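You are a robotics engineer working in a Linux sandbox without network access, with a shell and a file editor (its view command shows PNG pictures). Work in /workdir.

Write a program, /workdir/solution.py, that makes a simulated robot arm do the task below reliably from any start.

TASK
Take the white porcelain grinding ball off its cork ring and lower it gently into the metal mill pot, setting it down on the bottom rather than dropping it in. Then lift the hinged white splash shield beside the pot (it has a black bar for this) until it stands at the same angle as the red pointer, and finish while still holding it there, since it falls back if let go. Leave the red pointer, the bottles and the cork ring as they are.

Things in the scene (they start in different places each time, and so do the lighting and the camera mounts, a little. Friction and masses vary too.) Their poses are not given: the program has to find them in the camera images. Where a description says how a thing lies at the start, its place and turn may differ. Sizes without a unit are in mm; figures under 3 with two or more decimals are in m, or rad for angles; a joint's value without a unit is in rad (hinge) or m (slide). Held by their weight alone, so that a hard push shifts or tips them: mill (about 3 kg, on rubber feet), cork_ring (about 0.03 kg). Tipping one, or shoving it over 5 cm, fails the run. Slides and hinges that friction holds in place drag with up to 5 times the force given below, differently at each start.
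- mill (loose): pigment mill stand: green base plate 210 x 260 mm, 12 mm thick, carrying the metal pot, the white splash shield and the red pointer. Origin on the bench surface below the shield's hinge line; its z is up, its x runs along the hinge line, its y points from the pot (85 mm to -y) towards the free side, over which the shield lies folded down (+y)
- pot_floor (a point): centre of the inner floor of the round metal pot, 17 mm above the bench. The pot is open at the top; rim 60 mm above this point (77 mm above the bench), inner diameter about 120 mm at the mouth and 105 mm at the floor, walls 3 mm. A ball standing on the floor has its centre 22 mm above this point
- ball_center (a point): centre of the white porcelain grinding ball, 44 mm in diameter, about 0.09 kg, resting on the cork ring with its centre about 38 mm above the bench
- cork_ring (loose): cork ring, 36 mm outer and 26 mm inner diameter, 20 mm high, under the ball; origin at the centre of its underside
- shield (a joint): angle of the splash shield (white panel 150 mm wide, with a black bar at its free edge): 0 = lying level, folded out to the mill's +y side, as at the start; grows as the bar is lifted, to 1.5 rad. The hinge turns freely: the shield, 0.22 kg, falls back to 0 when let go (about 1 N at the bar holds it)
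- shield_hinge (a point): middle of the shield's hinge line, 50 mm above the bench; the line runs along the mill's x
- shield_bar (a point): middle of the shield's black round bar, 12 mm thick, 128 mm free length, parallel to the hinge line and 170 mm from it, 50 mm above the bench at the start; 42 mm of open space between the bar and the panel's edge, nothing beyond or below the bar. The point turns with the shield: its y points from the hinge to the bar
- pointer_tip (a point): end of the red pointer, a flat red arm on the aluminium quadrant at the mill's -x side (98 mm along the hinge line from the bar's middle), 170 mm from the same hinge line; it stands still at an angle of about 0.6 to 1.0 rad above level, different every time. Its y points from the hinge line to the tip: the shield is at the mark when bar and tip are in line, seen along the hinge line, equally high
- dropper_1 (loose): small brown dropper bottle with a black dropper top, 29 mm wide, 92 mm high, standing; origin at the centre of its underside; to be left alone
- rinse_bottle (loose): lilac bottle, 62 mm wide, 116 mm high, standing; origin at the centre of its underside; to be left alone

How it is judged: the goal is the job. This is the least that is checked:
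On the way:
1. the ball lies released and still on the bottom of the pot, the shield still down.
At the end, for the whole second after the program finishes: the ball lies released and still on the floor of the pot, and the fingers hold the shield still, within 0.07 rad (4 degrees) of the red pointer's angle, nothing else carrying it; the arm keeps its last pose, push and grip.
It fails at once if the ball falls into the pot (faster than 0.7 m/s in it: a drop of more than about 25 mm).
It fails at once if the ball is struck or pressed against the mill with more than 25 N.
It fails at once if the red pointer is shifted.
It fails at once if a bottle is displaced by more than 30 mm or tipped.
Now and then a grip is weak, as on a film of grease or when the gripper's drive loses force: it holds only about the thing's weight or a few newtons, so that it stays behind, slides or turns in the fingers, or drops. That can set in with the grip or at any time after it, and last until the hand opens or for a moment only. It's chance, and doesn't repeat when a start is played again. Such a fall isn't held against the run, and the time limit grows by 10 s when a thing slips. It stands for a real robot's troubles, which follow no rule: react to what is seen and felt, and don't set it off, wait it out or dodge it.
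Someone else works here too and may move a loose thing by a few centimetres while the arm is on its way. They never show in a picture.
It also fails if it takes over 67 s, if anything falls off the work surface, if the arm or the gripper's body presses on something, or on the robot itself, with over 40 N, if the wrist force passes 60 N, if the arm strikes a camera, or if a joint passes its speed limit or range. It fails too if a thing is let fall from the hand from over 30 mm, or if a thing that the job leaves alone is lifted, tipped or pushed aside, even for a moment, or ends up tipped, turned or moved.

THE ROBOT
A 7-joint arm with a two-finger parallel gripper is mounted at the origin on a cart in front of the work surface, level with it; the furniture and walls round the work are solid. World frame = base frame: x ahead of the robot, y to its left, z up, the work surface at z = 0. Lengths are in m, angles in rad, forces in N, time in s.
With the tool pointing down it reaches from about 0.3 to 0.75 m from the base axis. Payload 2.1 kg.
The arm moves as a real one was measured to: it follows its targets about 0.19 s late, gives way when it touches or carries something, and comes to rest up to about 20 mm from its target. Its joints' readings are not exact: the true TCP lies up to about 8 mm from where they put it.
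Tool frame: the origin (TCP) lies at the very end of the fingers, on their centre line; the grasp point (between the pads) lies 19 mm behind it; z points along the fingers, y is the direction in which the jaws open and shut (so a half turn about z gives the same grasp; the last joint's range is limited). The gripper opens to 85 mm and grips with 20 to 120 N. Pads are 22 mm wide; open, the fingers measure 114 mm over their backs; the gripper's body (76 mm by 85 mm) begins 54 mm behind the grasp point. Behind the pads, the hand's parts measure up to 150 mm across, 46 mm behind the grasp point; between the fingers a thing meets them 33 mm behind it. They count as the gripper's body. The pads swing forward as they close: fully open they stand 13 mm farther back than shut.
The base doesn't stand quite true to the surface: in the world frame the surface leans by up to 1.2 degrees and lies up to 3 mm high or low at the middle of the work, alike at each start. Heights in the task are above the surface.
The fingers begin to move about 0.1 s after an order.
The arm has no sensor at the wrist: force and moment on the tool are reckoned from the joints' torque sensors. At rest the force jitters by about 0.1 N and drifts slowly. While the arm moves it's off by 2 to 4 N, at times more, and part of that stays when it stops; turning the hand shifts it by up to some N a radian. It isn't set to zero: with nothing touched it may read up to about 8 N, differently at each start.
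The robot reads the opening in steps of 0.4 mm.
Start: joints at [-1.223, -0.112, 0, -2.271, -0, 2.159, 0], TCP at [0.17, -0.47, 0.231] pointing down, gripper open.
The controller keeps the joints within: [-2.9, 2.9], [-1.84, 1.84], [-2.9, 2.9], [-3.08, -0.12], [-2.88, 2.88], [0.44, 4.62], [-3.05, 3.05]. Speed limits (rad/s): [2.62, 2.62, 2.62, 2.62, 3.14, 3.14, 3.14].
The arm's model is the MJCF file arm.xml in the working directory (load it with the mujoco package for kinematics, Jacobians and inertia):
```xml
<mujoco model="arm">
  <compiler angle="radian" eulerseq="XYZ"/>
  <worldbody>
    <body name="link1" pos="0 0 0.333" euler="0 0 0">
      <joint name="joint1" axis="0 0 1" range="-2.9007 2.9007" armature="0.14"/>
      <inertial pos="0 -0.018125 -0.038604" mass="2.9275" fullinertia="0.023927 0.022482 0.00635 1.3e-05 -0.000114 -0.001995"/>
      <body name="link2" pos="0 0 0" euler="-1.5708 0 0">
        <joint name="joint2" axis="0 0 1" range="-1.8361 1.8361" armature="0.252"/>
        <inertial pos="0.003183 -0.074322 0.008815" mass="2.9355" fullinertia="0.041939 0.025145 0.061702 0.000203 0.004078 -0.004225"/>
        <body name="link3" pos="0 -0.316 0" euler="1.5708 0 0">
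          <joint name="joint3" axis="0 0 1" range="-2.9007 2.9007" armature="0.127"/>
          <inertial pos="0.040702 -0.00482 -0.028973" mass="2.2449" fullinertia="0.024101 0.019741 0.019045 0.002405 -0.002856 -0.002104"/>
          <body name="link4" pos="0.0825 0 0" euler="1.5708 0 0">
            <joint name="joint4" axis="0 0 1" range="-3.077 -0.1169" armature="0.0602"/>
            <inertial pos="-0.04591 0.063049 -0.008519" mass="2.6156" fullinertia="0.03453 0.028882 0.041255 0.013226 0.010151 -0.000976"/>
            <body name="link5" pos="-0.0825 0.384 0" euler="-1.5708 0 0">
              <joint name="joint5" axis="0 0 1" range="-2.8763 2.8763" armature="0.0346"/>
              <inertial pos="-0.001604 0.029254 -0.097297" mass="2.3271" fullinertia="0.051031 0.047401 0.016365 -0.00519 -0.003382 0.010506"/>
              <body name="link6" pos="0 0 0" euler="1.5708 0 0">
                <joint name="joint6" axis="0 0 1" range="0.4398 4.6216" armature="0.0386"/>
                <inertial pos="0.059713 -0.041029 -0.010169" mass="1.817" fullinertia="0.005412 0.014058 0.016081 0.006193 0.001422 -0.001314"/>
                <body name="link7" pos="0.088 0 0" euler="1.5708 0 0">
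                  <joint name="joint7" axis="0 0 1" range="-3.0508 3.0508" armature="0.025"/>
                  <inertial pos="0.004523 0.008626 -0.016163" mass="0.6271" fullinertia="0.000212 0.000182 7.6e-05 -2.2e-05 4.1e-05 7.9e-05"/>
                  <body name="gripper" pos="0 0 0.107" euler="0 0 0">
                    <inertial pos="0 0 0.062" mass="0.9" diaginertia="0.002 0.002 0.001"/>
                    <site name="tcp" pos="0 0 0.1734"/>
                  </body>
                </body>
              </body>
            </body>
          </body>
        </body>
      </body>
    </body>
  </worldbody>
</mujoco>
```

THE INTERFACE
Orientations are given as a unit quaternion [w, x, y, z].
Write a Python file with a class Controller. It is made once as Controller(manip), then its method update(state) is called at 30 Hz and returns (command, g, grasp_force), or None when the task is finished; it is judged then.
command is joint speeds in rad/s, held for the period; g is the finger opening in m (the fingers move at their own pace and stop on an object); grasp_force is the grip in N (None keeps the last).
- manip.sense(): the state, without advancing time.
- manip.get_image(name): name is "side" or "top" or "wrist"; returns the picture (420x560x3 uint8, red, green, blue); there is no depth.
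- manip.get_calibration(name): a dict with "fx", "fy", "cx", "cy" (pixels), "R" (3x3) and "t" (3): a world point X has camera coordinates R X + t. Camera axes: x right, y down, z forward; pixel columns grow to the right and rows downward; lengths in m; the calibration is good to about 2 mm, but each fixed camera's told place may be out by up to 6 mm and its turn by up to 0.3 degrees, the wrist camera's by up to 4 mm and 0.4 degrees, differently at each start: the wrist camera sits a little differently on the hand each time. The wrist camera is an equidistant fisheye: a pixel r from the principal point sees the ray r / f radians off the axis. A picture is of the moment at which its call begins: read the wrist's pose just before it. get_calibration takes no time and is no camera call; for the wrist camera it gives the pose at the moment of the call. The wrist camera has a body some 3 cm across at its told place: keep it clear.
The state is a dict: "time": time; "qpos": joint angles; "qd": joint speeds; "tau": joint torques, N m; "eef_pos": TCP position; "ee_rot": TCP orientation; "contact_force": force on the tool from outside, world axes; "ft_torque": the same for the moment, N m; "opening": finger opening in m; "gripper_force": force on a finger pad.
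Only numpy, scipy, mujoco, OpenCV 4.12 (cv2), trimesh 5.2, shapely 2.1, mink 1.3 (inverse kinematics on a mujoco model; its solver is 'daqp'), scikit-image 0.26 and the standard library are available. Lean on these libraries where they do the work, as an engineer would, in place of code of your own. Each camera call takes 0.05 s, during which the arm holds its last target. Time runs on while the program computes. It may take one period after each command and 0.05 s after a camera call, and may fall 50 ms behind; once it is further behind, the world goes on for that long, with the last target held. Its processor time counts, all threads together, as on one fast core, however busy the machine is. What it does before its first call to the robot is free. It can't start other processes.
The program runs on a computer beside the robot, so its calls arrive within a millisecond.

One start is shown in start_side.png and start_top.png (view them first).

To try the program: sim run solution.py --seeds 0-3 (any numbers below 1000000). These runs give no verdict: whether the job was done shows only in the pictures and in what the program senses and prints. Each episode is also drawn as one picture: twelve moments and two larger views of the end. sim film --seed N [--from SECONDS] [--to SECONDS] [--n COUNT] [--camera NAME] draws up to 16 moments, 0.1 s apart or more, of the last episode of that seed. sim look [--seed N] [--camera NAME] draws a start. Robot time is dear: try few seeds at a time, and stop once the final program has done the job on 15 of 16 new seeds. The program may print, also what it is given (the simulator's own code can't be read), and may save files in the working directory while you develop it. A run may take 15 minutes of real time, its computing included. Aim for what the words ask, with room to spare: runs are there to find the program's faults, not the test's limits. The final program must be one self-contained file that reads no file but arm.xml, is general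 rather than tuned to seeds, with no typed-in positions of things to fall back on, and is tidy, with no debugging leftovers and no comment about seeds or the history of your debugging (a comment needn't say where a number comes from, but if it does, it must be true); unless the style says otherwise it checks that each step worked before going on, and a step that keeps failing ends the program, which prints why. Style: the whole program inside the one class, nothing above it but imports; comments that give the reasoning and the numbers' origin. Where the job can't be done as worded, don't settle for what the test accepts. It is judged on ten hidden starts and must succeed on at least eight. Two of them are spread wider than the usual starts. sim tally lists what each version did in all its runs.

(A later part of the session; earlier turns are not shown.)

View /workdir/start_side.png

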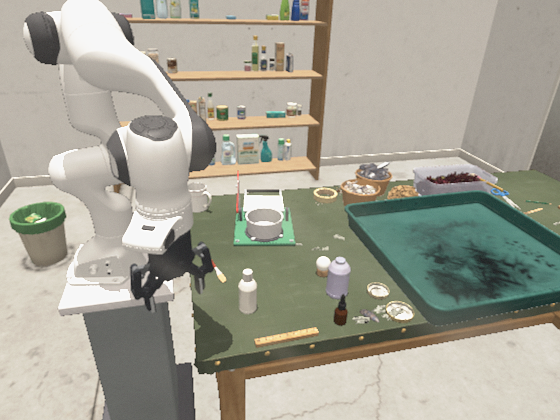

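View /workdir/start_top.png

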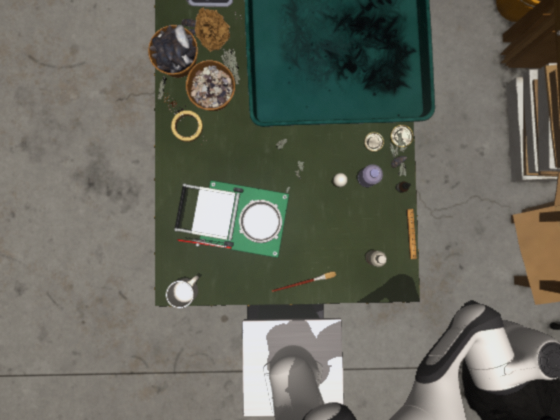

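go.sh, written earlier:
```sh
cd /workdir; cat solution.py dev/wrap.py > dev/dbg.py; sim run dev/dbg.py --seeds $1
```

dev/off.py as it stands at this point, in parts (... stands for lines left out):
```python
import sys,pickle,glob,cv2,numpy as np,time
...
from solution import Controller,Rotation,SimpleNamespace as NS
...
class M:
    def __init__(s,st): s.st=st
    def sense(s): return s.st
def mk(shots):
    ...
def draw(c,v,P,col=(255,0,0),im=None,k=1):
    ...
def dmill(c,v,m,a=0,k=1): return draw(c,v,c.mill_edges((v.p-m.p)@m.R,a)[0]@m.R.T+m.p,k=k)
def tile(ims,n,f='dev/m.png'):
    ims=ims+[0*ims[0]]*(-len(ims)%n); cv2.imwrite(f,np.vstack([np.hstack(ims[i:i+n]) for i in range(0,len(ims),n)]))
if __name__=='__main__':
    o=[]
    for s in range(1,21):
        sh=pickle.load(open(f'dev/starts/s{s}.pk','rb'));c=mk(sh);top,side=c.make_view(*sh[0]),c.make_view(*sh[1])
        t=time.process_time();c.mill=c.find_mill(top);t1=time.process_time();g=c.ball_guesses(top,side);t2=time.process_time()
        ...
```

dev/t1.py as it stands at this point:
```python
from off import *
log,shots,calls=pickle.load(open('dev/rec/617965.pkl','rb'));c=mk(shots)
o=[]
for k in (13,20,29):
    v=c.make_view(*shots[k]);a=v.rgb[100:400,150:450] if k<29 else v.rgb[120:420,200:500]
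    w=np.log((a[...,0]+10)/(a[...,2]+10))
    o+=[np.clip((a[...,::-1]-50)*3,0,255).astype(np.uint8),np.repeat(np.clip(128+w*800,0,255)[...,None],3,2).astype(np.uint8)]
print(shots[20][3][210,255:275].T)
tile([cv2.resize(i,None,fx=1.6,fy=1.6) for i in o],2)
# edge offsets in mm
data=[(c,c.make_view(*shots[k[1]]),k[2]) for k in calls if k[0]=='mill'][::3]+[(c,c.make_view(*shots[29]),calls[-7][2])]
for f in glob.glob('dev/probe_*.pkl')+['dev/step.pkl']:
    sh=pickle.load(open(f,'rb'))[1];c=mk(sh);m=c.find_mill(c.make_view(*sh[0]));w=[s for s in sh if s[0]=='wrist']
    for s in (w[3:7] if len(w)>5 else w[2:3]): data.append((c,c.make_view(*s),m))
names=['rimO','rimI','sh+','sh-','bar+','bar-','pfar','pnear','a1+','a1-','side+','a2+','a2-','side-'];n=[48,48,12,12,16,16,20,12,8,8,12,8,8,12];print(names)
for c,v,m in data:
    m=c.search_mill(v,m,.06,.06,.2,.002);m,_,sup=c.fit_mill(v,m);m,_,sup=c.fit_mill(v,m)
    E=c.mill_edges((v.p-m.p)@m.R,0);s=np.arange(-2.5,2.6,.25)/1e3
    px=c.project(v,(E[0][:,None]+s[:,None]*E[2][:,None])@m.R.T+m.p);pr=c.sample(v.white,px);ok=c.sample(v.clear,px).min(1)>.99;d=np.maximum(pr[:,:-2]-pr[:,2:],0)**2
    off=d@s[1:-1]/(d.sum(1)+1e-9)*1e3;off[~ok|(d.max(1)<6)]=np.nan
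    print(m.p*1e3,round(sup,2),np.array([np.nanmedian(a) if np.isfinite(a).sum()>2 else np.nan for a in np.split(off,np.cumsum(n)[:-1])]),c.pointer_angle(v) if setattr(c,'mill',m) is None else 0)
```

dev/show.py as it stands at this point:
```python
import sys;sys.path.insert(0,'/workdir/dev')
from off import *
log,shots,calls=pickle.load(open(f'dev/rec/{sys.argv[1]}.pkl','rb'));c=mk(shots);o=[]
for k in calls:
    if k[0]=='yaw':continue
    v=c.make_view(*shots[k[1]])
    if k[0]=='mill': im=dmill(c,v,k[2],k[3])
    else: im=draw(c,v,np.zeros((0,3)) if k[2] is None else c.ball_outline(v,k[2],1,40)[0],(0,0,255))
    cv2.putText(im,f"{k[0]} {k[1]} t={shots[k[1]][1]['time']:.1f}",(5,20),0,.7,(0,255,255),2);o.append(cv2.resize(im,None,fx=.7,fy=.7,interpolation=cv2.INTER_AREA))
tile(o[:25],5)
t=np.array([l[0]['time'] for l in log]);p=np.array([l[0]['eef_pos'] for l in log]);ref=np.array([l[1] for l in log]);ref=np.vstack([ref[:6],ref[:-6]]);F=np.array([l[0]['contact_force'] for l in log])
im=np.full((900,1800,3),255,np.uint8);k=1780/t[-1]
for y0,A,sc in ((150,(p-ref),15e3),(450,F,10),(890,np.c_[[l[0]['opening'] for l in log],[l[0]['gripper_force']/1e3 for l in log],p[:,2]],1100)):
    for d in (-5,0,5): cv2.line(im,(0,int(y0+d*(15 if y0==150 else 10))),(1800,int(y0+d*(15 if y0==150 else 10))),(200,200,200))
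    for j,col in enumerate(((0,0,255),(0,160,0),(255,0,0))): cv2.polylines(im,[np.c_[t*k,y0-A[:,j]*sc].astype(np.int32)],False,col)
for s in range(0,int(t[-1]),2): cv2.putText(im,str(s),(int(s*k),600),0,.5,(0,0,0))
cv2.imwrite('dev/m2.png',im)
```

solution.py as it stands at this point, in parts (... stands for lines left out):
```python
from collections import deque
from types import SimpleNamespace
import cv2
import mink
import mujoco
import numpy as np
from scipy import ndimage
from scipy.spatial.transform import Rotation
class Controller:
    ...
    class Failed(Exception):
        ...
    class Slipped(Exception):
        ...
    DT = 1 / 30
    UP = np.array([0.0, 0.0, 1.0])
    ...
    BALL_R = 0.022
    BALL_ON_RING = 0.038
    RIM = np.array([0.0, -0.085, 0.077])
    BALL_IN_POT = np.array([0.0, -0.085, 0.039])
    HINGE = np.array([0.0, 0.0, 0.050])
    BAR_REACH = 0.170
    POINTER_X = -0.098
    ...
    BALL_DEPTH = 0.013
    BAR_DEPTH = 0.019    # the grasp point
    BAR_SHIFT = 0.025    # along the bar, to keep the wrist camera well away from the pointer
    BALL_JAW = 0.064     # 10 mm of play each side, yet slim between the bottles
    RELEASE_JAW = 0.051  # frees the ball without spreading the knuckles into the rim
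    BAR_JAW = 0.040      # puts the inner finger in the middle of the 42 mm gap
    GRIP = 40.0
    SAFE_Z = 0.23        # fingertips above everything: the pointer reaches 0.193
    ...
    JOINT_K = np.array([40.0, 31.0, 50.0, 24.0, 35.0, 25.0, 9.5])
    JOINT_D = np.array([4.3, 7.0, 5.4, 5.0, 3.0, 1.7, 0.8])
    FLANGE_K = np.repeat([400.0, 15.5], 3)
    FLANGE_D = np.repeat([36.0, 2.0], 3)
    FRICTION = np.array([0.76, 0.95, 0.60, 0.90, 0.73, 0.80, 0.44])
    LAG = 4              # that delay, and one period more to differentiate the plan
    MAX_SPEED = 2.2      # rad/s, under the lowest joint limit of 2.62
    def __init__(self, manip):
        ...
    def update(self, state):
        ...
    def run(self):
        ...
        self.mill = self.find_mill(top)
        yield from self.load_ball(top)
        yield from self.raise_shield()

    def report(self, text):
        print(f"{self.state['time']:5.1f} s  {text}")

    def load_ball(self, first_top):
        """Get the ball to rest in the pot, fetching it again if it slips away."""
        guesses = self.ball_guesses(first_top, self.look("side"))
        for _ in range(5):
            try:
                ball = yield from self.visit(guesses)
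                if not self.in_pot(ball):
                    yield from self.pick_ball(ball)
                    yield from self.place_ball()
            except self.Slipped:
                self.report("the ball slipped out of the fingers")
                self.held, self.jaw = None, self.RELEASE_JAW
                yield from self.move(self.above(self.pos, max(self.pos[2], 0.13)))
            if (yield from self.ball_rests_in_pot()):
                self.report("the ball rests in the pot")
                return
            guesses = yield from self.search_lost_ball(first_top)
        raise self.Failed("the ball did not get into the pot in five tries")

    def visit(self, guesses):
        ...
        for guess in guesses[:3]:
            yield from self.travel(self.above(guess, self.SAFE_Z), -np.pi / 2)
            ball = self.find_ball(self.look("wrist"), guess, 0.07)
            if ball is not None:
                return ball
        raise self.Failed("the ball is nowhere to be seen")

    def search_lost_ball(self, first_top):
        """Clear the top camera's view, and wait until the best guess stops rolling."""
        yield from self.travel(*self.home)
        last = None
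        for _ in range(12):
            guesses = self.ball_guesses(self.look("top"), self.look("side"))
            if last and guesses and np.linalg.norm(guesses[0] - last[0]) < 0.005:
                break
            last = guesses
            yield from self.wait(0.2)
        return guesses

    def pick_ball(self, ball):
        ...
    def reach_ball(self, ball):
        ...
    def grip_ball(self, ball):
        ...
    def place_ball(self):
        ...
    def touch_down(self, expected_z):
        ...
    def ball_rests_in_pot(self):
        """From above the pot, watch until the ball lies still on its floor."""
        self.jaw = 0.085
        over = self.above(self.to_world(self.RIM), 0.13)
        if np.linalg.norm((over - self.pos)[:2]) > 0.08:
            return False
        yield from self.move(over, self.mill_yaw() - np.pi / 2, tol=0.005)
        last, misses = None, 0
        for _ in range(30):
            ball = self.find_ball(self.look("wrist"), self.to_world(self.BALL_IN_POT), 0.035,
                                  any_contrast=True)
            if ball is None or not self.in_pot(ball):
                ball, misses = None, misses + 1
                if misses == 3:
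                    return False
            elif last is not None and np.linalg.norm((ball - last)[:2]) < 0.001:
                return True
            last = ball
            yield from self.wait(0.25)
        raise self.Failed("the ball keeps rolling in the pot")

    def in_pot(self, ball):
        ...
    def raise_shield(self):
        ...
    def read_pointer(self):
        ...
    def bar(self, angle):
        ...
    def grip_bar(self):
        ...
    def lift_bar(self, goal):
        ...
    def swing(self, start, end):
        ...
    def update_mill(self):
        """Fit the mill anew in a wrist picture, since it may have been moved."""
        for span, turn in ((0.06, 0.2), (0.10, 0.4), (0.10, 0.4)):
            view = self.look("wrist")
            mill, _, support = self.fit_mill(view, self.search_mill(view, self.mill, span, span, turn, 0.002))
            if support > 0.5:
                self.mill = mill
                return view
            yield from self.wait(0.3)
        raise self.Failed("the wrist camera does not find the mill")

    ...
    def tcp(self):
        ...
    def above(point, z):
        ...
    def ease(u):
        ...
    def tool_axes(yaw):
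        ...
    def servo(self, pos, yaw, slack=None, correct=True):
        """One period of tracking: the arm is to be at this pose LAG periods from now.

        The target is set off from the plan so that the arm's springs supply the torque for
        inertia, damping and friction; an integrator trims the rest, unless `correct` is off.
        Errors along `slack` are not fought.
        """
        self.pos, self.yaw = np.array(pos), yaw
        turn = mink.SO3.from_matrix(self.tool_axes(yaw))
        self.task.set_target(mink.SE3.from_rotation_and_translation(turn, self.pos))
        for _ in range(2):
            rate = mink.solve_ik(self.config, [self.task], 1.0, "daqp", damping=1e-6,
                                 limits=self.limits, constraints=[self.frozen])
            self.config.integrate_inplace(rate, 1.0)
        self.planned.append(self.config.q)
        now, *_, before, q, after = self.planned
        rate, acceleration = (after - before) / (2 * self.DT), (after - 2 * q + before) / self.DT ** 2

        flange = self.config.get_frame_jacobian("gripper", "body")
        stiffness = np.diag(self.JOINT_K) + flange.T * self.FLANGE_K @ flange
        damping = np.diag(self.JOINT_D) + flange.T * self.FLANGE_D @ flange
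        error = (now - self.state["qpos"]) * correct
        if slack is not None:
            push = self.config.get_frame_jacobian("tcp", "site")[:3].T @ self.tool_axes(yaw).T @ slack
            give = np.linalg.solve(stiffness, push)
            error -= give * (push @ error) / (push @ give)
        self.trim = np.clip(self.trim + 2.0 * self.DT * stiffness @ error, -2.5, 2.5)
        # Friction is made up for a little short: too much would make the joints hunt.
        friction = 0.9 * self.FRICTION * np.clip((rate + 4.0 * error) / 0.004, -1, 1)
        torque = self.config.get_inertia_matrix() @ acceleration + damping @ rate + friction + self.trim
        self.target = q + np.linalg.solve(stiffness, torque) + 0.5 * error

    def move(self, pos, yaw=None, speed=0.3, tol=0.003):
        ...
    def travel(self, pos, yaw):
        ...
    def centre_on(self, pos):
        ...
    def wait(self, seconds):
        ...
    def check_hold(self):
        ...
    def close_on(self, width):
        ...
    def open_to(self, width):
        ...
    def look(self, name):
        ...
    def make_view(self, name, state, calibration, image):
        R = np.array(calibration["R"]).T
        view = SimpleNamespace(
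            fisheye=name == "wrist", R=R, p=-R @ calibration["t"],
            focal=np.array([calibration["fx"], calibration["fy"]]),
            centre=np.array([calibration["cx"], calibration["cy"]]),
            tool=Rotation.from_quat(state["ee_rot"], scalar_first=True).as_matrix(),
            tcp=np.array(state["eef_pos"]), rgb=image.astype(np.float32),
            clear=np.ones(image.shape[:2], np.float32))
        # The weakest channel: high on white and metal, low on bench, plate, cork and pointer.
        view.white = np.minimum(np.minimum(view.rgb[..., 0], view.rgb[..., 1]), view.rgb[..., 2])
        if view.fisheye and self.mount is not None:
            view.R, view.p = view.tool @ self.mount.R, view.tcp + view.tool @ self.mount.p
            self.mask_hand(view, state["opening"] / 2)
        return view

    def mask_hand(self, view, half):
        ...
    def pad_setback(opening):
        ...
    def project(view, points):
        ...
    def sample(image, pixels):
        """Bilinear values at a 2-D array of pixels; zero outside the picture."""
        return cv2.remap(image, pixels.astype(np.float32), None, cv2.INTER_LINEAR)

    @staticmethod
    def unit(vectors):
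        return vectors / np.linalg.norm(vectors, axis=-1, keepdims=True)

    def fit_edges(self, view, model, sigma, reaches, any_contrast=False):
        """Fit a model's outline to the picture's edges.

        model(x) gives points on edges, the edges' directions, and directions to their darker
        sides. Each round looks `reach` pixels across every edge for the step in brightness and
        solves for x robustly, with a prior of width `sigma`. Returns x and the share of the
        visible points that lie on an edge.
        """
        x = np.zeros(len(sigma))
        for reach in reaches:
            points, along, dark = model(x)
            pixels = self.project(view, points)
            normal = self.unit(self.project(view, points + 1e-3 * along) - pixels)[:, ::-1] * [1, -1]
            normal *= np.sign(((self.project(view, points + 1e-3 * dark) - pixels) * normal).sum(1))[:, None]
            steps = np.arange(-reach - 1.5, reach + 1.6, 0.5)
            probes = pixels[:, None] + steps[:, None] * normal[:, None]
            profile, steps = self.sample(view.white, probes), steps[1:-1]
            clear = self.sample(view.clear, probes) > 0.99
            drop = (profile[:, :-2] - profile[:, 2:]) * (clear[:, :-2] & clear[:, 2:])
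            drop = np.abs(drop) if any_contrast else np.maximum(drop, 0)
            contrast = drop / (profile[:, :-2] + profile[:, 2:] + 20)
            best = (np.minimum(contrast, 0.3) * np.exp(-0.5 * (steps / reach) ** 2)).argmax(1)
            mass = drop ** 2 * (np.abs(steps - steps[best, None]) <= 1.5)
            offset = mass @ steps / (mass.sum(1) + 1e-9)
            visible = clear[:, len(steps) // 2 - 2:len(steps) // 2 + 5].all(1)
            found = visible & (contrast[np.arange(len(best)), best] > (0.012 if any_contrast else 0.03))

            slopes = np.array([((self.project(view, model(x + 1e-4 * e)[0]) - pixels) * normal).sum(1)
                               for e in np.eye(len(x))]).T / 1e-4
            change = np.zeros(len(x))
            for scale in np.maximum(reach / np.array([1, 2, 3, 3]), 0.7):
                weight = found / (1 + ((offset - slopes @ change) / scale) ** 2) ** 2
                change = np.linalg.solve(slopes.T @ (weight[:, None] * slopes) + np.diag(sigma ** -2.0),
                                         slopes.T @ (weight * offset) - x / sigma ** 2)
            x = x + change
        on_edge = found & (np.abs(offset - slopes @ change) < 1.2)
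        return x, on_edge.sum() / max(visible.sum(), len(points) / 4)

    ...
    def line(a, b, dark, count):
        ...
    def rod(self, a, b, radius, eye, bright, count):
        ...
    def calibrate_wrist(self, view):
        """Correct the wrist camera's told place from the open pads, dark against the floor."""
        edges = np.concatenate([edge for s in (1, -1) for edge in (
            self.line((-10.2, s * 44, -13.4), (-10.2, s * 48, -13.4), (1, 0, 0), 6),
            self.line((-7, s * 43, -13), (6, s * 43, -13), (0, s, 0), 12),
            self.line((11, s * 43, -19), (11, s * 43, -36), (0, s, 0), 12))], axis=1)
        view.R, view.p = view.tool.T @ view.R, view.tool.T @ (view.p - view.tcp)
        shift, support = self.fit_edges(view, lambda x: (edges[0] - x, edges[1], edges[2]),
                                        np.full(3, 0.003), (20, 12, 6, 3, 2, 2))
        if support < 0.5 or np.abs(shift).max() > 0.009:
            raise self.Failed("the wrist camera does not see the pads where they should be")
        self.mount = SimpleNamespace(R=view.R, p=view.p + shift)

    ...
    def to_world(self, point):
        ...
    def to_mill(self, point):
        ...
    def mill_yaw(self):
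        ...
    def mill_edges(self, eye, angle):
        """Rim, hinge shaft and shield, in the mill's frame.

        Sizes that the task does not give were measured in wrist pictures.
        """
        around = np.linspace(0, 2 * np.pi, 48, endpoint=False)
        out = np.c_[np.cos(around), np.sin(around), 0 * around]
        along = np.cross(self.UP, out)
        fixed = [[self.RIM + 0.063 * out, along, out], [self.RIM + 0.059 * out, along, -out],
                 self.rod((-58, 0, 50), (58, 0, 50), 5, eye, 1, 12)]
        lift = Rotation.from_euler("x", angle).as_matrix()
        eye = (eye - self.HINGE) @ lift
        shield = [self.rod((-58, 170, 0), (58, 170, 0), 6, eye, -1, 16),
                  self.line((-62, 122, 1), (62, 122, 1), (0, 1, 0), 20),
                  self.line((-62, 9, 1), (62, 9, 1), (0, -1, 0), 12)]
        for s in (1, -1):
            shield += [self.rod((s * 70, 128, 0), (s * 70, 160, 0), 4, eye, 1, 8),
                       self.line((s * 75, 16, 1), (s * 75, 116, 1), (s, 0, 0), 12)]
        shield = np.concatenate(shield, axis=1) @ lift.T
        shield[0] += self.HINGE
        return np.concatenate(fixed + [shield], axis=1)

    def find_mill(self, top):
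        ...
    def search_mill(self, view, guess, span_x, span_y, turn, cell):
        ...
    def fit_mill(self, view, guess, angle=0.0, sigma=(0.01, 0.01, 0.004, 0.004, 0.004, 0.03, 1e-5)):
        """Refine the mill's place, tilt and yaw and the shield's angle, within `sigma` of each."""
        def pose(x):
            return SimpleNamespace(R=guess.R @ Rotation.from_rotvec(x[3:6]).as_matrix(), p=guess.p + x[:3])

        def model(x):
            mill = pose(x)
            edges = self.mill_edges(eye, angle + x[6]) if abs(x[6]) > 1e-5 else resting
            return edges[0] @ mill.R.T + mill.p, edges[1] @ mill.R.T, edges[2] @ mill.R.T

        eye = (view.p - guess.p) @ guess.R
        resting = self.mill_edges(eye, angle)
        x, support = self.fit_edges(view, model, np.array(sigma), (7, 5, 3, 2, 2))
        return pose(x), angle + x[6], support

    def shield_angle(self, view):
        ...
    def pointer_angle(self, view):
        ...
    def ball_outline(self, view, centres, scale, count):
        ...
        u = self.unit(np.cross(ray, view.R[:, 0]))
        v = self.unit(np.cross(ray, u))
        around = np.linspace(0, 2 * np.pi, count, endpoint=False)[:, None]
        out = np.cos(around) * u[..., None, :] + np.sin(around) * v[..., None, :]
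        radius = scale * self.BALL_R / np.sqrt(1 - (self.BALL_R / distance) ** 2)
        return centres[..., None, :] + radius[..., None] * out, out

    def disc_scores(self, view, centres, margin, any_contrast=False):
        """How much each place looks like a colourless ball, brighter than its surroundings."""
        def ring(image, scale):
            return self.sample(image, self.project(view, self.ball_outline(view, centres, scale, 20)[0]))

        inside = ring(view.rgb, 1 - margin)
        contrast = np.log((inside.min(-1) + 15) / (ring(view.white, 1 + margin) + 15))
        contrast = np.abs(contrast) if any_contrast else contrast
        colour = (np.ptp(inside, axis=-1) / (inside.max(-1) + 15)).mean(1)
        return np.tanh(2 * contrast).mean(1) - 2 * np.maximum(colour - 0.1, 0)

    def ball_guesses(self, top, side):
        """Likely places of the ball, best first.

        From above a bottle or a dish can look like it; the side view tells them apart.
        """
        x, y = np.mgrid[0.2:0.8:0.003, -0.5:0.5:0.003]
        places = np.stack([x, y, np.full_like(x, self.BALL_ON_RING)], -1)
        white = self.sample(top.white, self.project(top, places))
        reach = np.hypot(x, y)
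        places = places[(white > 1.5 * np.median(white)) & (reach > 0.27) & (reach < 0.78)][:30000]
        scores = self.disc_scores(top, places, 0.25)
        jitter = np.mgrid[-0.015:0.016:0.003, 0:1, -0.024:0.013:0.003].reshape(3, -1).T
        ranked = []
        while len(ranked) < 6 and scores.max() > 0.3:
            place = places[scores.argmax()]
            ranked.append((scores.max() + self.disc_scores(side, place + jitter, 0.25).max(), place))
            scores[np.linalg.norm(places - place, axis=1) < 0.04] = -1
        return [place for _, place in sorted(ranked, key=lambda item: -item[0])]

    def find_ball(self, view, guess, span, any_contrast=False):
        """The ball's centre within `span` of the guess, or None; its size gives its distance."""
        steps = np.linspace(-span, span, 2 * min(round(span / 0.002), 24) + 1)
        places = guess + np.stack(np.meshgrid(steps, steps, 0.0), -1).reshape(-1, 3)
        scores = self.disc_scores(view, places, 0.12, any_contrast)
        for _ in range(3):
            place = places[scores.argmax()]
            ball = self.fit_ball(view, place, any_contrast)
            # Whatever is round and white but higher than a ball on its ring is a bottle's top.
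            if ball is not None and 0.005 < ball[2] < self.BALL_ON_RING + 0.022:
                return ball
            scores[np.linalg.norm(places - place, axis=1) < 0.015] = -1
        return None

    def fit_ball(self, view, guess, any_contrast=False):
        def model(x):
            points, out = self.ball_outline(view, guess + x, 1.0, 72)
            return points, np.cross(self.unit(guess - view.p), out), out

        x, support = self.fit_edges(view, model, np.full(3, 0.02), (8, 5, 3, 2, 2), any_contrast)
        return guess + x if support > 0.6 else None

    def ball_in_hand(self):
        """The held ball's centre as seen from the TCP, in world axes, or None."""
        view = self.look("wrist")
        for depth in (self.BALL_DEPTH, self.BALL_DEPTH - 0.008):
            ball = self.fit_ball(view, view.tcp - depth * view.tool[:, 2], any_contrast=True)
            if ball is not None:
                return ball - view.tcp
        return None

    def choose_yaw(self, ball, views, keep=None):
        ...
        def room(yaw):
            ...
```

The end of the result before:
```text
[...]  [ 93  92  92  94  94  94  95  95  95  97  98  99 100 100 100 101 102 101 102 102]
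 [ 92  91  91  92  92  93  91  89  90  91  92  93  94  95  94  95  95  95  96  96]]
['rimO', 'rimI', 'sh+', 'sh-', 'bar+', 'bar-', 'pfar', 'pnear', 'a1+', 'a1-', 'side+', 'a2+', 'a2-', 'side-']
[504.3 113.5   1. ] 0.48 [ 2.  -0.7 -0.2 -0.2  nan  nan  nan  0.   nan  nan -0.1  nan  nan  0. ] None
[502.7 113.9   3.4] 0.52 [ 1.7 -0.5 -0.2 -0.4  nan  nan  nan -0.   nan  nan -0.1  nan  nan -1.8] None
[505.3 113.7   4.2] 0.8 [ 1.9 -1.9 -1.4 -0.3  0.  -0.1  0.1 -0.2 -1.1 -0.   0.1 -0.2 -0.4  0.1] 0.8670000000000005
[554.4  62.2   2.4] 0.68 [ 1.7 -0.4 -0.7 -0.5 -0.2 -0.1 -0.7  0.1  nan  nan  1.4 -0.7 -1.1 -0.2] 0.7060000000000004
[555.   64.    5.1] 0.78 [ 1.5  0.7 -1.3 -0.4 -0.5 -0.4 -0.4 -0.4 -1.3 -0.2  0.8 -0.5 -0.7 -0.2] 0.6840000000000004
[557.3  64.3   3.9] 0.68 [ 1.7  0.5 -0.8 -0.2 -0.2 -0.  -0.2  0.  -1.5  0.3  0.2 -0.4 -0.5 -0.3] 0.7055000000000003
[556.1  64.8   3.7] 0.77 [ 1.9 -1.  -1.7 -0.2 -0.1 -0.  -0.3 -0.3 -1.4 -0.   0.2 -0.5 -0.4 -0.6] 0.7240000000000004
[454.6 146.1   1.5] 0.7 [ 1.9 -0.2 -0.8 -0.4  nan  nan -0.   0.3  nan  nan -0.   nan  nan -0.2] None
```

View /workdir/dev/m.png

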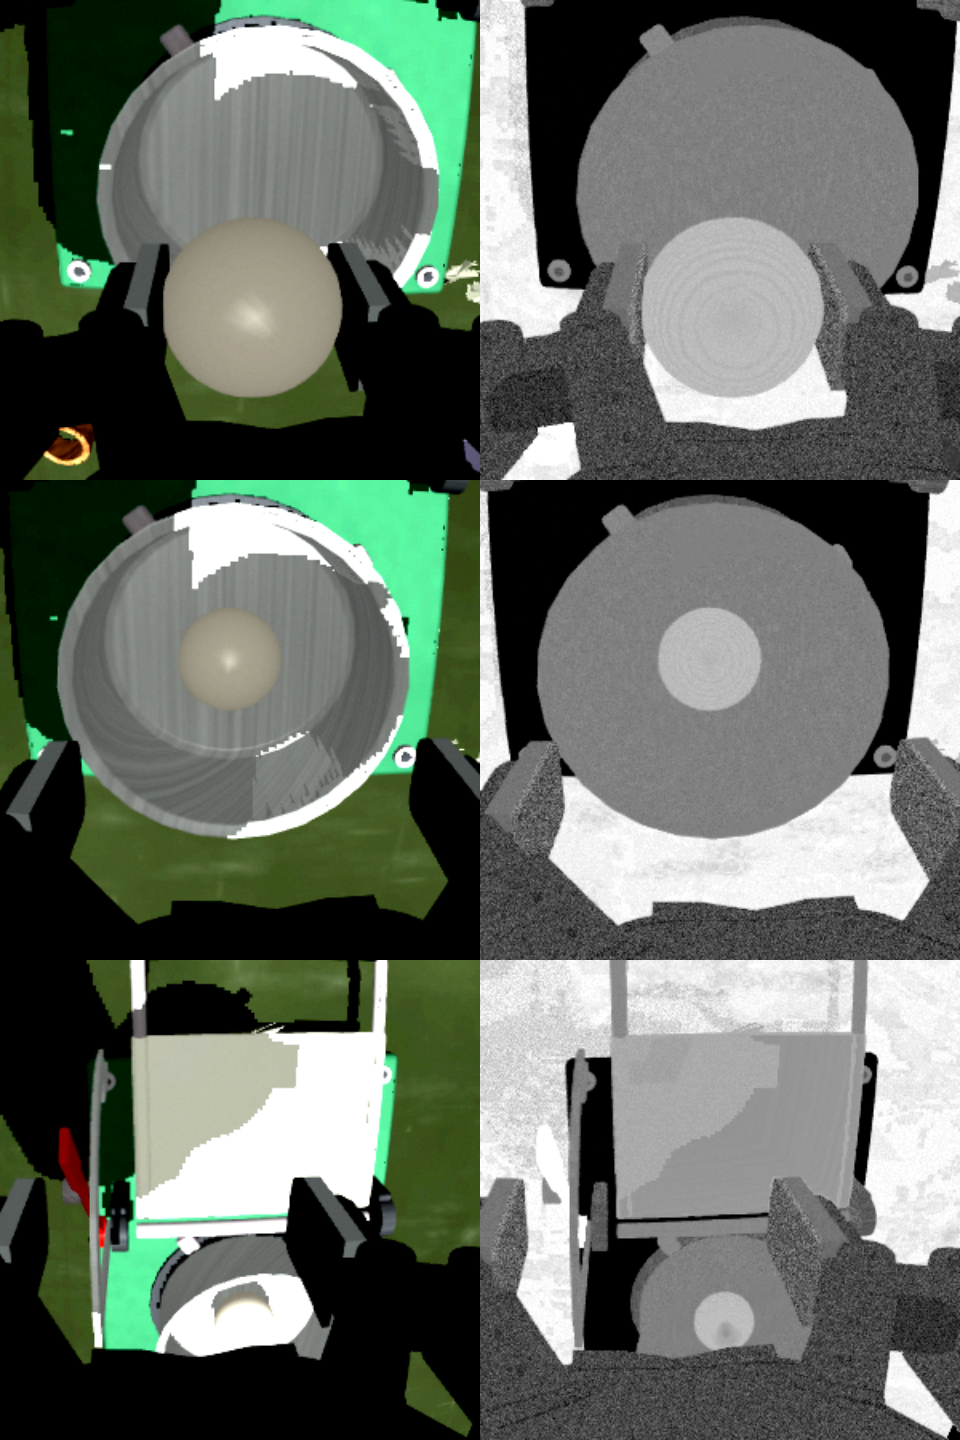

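```bash
cd /workdir; python - <<'E'
s=open('solution.py').read()
def R(a,b,n=1):
    global s
    assert s.count(a)>=1,a
    s=s.replace(a,b)
R("0.063 * out, along, out], [self.RIM + 0.059 * out, along, -out],","0.0648 * out, along, out],\n                 np.array([self.RIM + 0.0587 * out, along, -out])[:, ::3],")
R("(58, 0, 50), 5, eye","(58, 0, 50), 4.7, eye")
R("(s * 70, 160, 0), 4, eye","(s * 70, 160, 0), 3.8, eye")
R('''        if view.fisheye and self.mount''','''        # Porcelain and steel are equally bright, but in light or shade the porcelain is some 8 %
        # redder; the power spreads that to a contrast like the others.
        view.warm = 100 * np.clip((view.rgb[..., 0] + 10) / (view.rgb[..., 2] + 10), 0.7, 1.5) ** 4
        if view.fisheye and self.mount''')
R("def fit_edges(self, view, model, sigma, reaches, any_contrast=False):","def fit_edges(self, view, image, model, sigma, reaches, any_contrast=False):")
R("self.sample(view.white, probes)","self.sample(image, probes)")
R("(0.012 if any_contrast else 0.03)","0.03")
R("self.fit_edges(view, lambda","self.fit_edges(view, view.white, lambda")
R("self.fit_edges(view, model, np.array(sigma)","self.fit_edges(view, view.white, model, np.array(sigma)")
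R("self.fit_edges(view, model, np.full(3, 0.02)","self.fit_edges(view, image, model, np.full(3, 0.02)")
R("def fit_ball(self, view, guess, any_contrast=False)","def fit_ball(self, view, image, guess, any_contrast=False)")
R("def disc_scores(self, view, centres, margin, any_contrast=False)","def disc_scores(self, view, image, centres, margin)")
a=s.index("        def ring(image");b=s.index("    def ball_guesses")
s=s[:a]+'''        inner, outer = (self.project(view, self.ball_outline(view, centres, 1 + side * margin, 20)[0])
                        for side in (-1, 1))
        contrast = np.log((self.sample(image, inner) + 15) / (self.sample(image, outer) + 15))
        rgb = self.sample(view.rgb, inner)
        colour = (np.ptp(rgb, axis=-1) / (rgb.max(-1) + 15)).mean(1)
        return np.tanh(2 * contrast).mean(1) - 2 * np.maximum(colour - 0.1, 0)

'''+s[b:]
R("disc_scores(top, places","disc_scores(top, top.white, places")
R("disc_scores(side, place +","disc_scores(side, side.white, place +")
R("def find_ball(self, view, guess, span, any_contrast=False)","def find_ball(self, view, guess, span, on_steel=False)")
R("        scores = self.disc_scores(view, places, 0.12, any_contrast)","        image = view.warm if on_steel else view.white\n        scores = self.disc_scores(view, image, places, 0.12)")
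R("self.fit_ball(view, place, any_contrast)","self.fit_ball(view, image, place)")
R("                                  any_contrast=True)\n            if ball is None or","                                  on_steel=True)\n            if ball is None or")
R('''        for depth in (self.BALL_DEPTH, self.BALL_DEPTH - 0.008):
            ball = self.fit_ball(view, view.tcp - depth * view.tool[:, 2], any_contrast=True)
            if ball is not None:
                return ball - view.tcp
''','''        for depth in (self.BALL_DEPTH, self.BALL_DEPTH - 0.006, self.BALL_DEPTH + 0.006):
            for image in (view.white, view.warm):
                ball = self.fit_ball(view, image, view.tcp - depth * view.tool[:, 2], any_contrast=True)
                if ball is not None:
                    return ball - view.tcp
''')
R("if support > 0.5:\n                self.mill","if support > 0.45:\n                self.mill")
R("(reach < 0.78)","(reach < 0.76)")
R("""        self.pos, self.yaw = np.array(pos), yaw
""","""        self.pos, self.yaw = np.array(pos), yaw
        if np.hypot(*pos[:2]) > 0.775:  # where the elbow straightens
            raise self.Failed("the place to go to is out of reach")
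""")
R("""                ball = yield from self.visit(guesses)
                if not self.in_pot(ball):
                    yield from self.pick_ball(ball)
                    yield from self.place_ball()
""","""                ball = yield from self.visit(guesses)
                yield from self.pick_ball(ball)
                yield from self.place_ball()
""")
R("load_ball(self, first_top)","load_ball(self, top)");R("ball_guesses(first_top,","ball_guesses(top,");R("search_lost_ball(first_top)","search_lost_ball()");R("search_lost_ball(self, first_top)","search_lost_ball(self)")
open('solution.py','w').write(s)
E
cat > dev/t2.py <<'E'
from off import *
log,shots,calls=pickle.load(open('dev/rec/617965.pkl','rb'));c=mk(shots);c.mill=calls[-7][2]
print(c.find_ball(c.make_view(*shots[20]),c.to_world(c.BALL_IN_POT),.035,True)*1e3,c.to_world(c.BALL_IN_POT)*1e3)
E
python dev/t2.py; bash dev/go.sh 3
```

```text
[505.6  27.1  37.3] [506.4  29.4  40.1]
seed 3: stopped at 0.33 s: the program stopped with an error, or used up its computing time (0.33 s, 0.18 s of it while the program computed)
  peaks (forces smoothed over 0.04 s; joint_speed as a share of its limit): {'wrist_N': 0.05, 'joint_speed': 0.0}
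  printed:
    Traceback (most recent call last):
      File "/workdir/dev/dbg.py", line 878, in update
        s.log.append((st,s.pos.copy(),s.planned[0].copy(),s.sent.copy(),s.trim.copy(),s.lean.copy(),s.jaw))
                                                                                      ^^^^^^
    AttributeError: 'Controller' object has no attribute 'lean'
1 run
```

```bash
cd /workdir; sed -i 's/s.lean.copy()/0/' dev/wrap.py; sed -i 's/ref\[:6\],ref\[:-6\]/ref[:5],ref[:-5]/' dev/show.py; bash dev/go.sh 3; python dev/show.py 617965
```

View /workdir/dev/m.png

View /workdir/dev/m2.png

```text
seed 3: ran (32.22 s, 0.24 s of it while the program computed)
  peaks (forces smoothed over 0.04 s; joint_speed as a share of its limit): {'wrist_N': 8.08, 'joint_speed': 0.52}
  printed:
       [2.1] ball 3 [ 403.7 -165.5   33.3] 1.0
       [2.2] yaw -120 25
       [3.0] ball 7 [ 404.  -163.4   33. ] 1.0
       [3.1] yaw -120 25
       [4.5] ball 9 [ 404.1 -161.8   33.2] 1.0
       [5.4] ball 10 [ 404.1 -160.8   33.4] 1.0
       [5.4] close err [ 0.2 -0.1 -0.1]
       [6.3] inhand [ -1.    0.1 -12.9] 1.0 43.0 12
       [7.0] inhand [-0.9  0.1 -6.4] 1.0 43.3 4
      7.7 s  the grip on the ball did not hold
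       [8.1] ball 13 [ 404.5 -161.1   33.4] 1.0
       [8.1] close err [0.2 0.2 0.5]
       [8.9] inhand [ -1.    0.1 -13.4] 1.0 41.9 40
       [9.6] inhand [ -1.    0.1 -13.4] 1.0 41.9 41
       [12.6] mill 16 [504.1 113.3   1.5] [-0.2 -0.   1.6] -0.0 0.79
       [12.7] inhand [ -1.    0.1 -13.4] 1.0 41.9 41
       [13.8] mill 18 [503.7 114.1   1.1] [-0.3 -0.   1.6] 0.0 0.87
       [17.1] touch True -2.1 [ 1.1 -0.2  0. ]
       [19.1] ball 19 [508.   27.   37.4] 1.0
       [19.4] ball 20 [508.   27.   37.5] 1.0
     19.4 s  the ball rests in the pot
       [20.9] mill 21 [505.6 111.6   1.8] [-0.2 -0.   1.5] 0.0 0.9
       [20.9] pointer 0.885
       [21.6] mill 22 [505.7 111.9   2.2] [-0.1 -0.   1.5] 0.0 0.9
       [21.6] pointer 0.88
     21.6 s  the pointer stands at 0.883 rad
       [23.5] mill 23 [505.9 112.5   4. ] [ 0.  -0.1  1.4] 0.0 0.88
       [24.3] mill 24 [504.9 113.8   3.6] [ 0.1 -0.2  1.6] 0.0 0.86
       [25.2] mill 25 [504.  114.8   3.7] [ 0.1 -0.4  1.7] 0.0 0.92
       [26.2] close err [ 0.2  0.  -0.1]
       [30.8] mill 26 [504.8 114.2   3.8] [ 0.1 -0.5  1.5] 0.869 0.57
     30.8 s  the shield stands at 0.869 rad, 17 mm deep in the fingers
    rec 617965
seed 3 drawn, picture: /workdir/pics/film_25_3.png
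1 run
```

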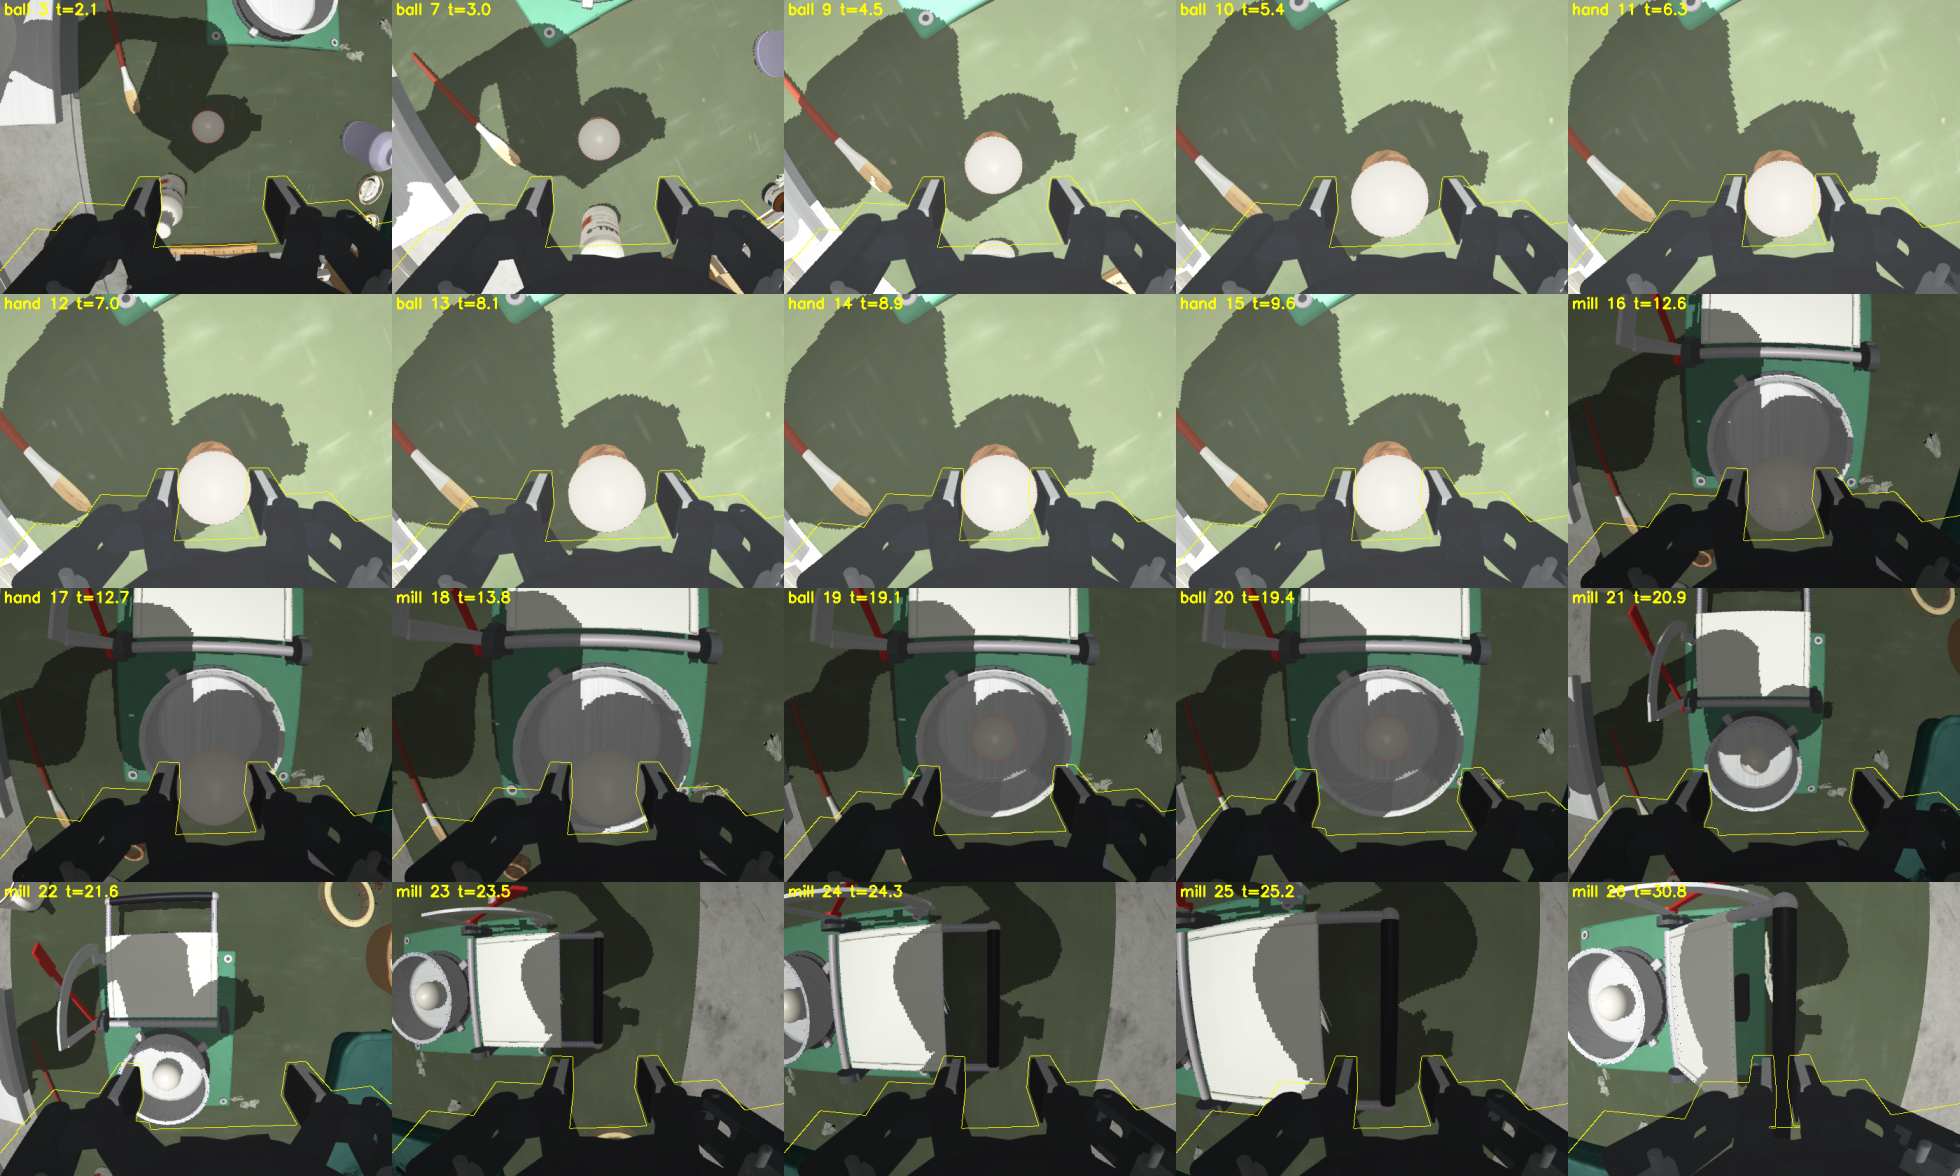

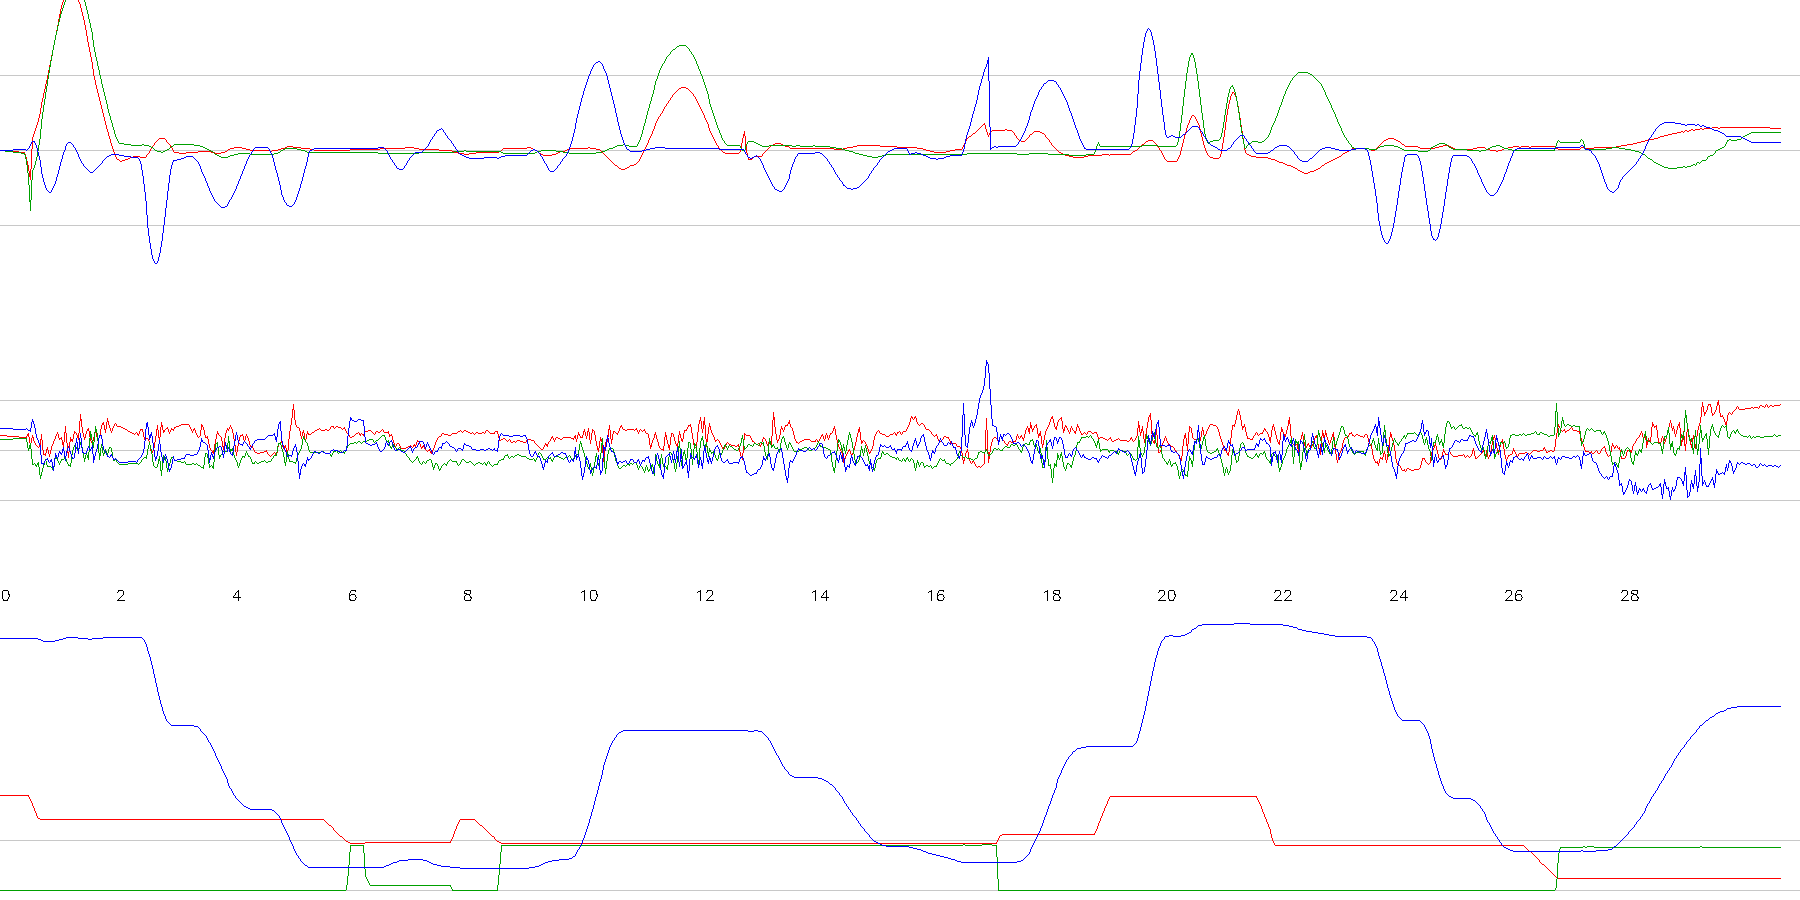

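```bash
cd /workdir; sed -i 's/ref\[:5\],ref\[:-5\]/ref[:4],ref[:-4]/' dev/show.py; cat > dev/t3.py <<'E'
from off import *
log,shots,calls=pickle.load(open(f'dev/rec/{sys.argv[1]}.pkl','rb'));c=mk(shots)
k=calls[-1];v=c.make_view(*shots[k[1]]);v.rgb=255*(v.rgb/255)**.6;tile([dmill(c,v,k[2],k[3],3)[:1000,:1300]],1)
E
python dev/t3.py 617965
```

View /workdir/dev/m.png

View /workdir/pics/film_25_3.png

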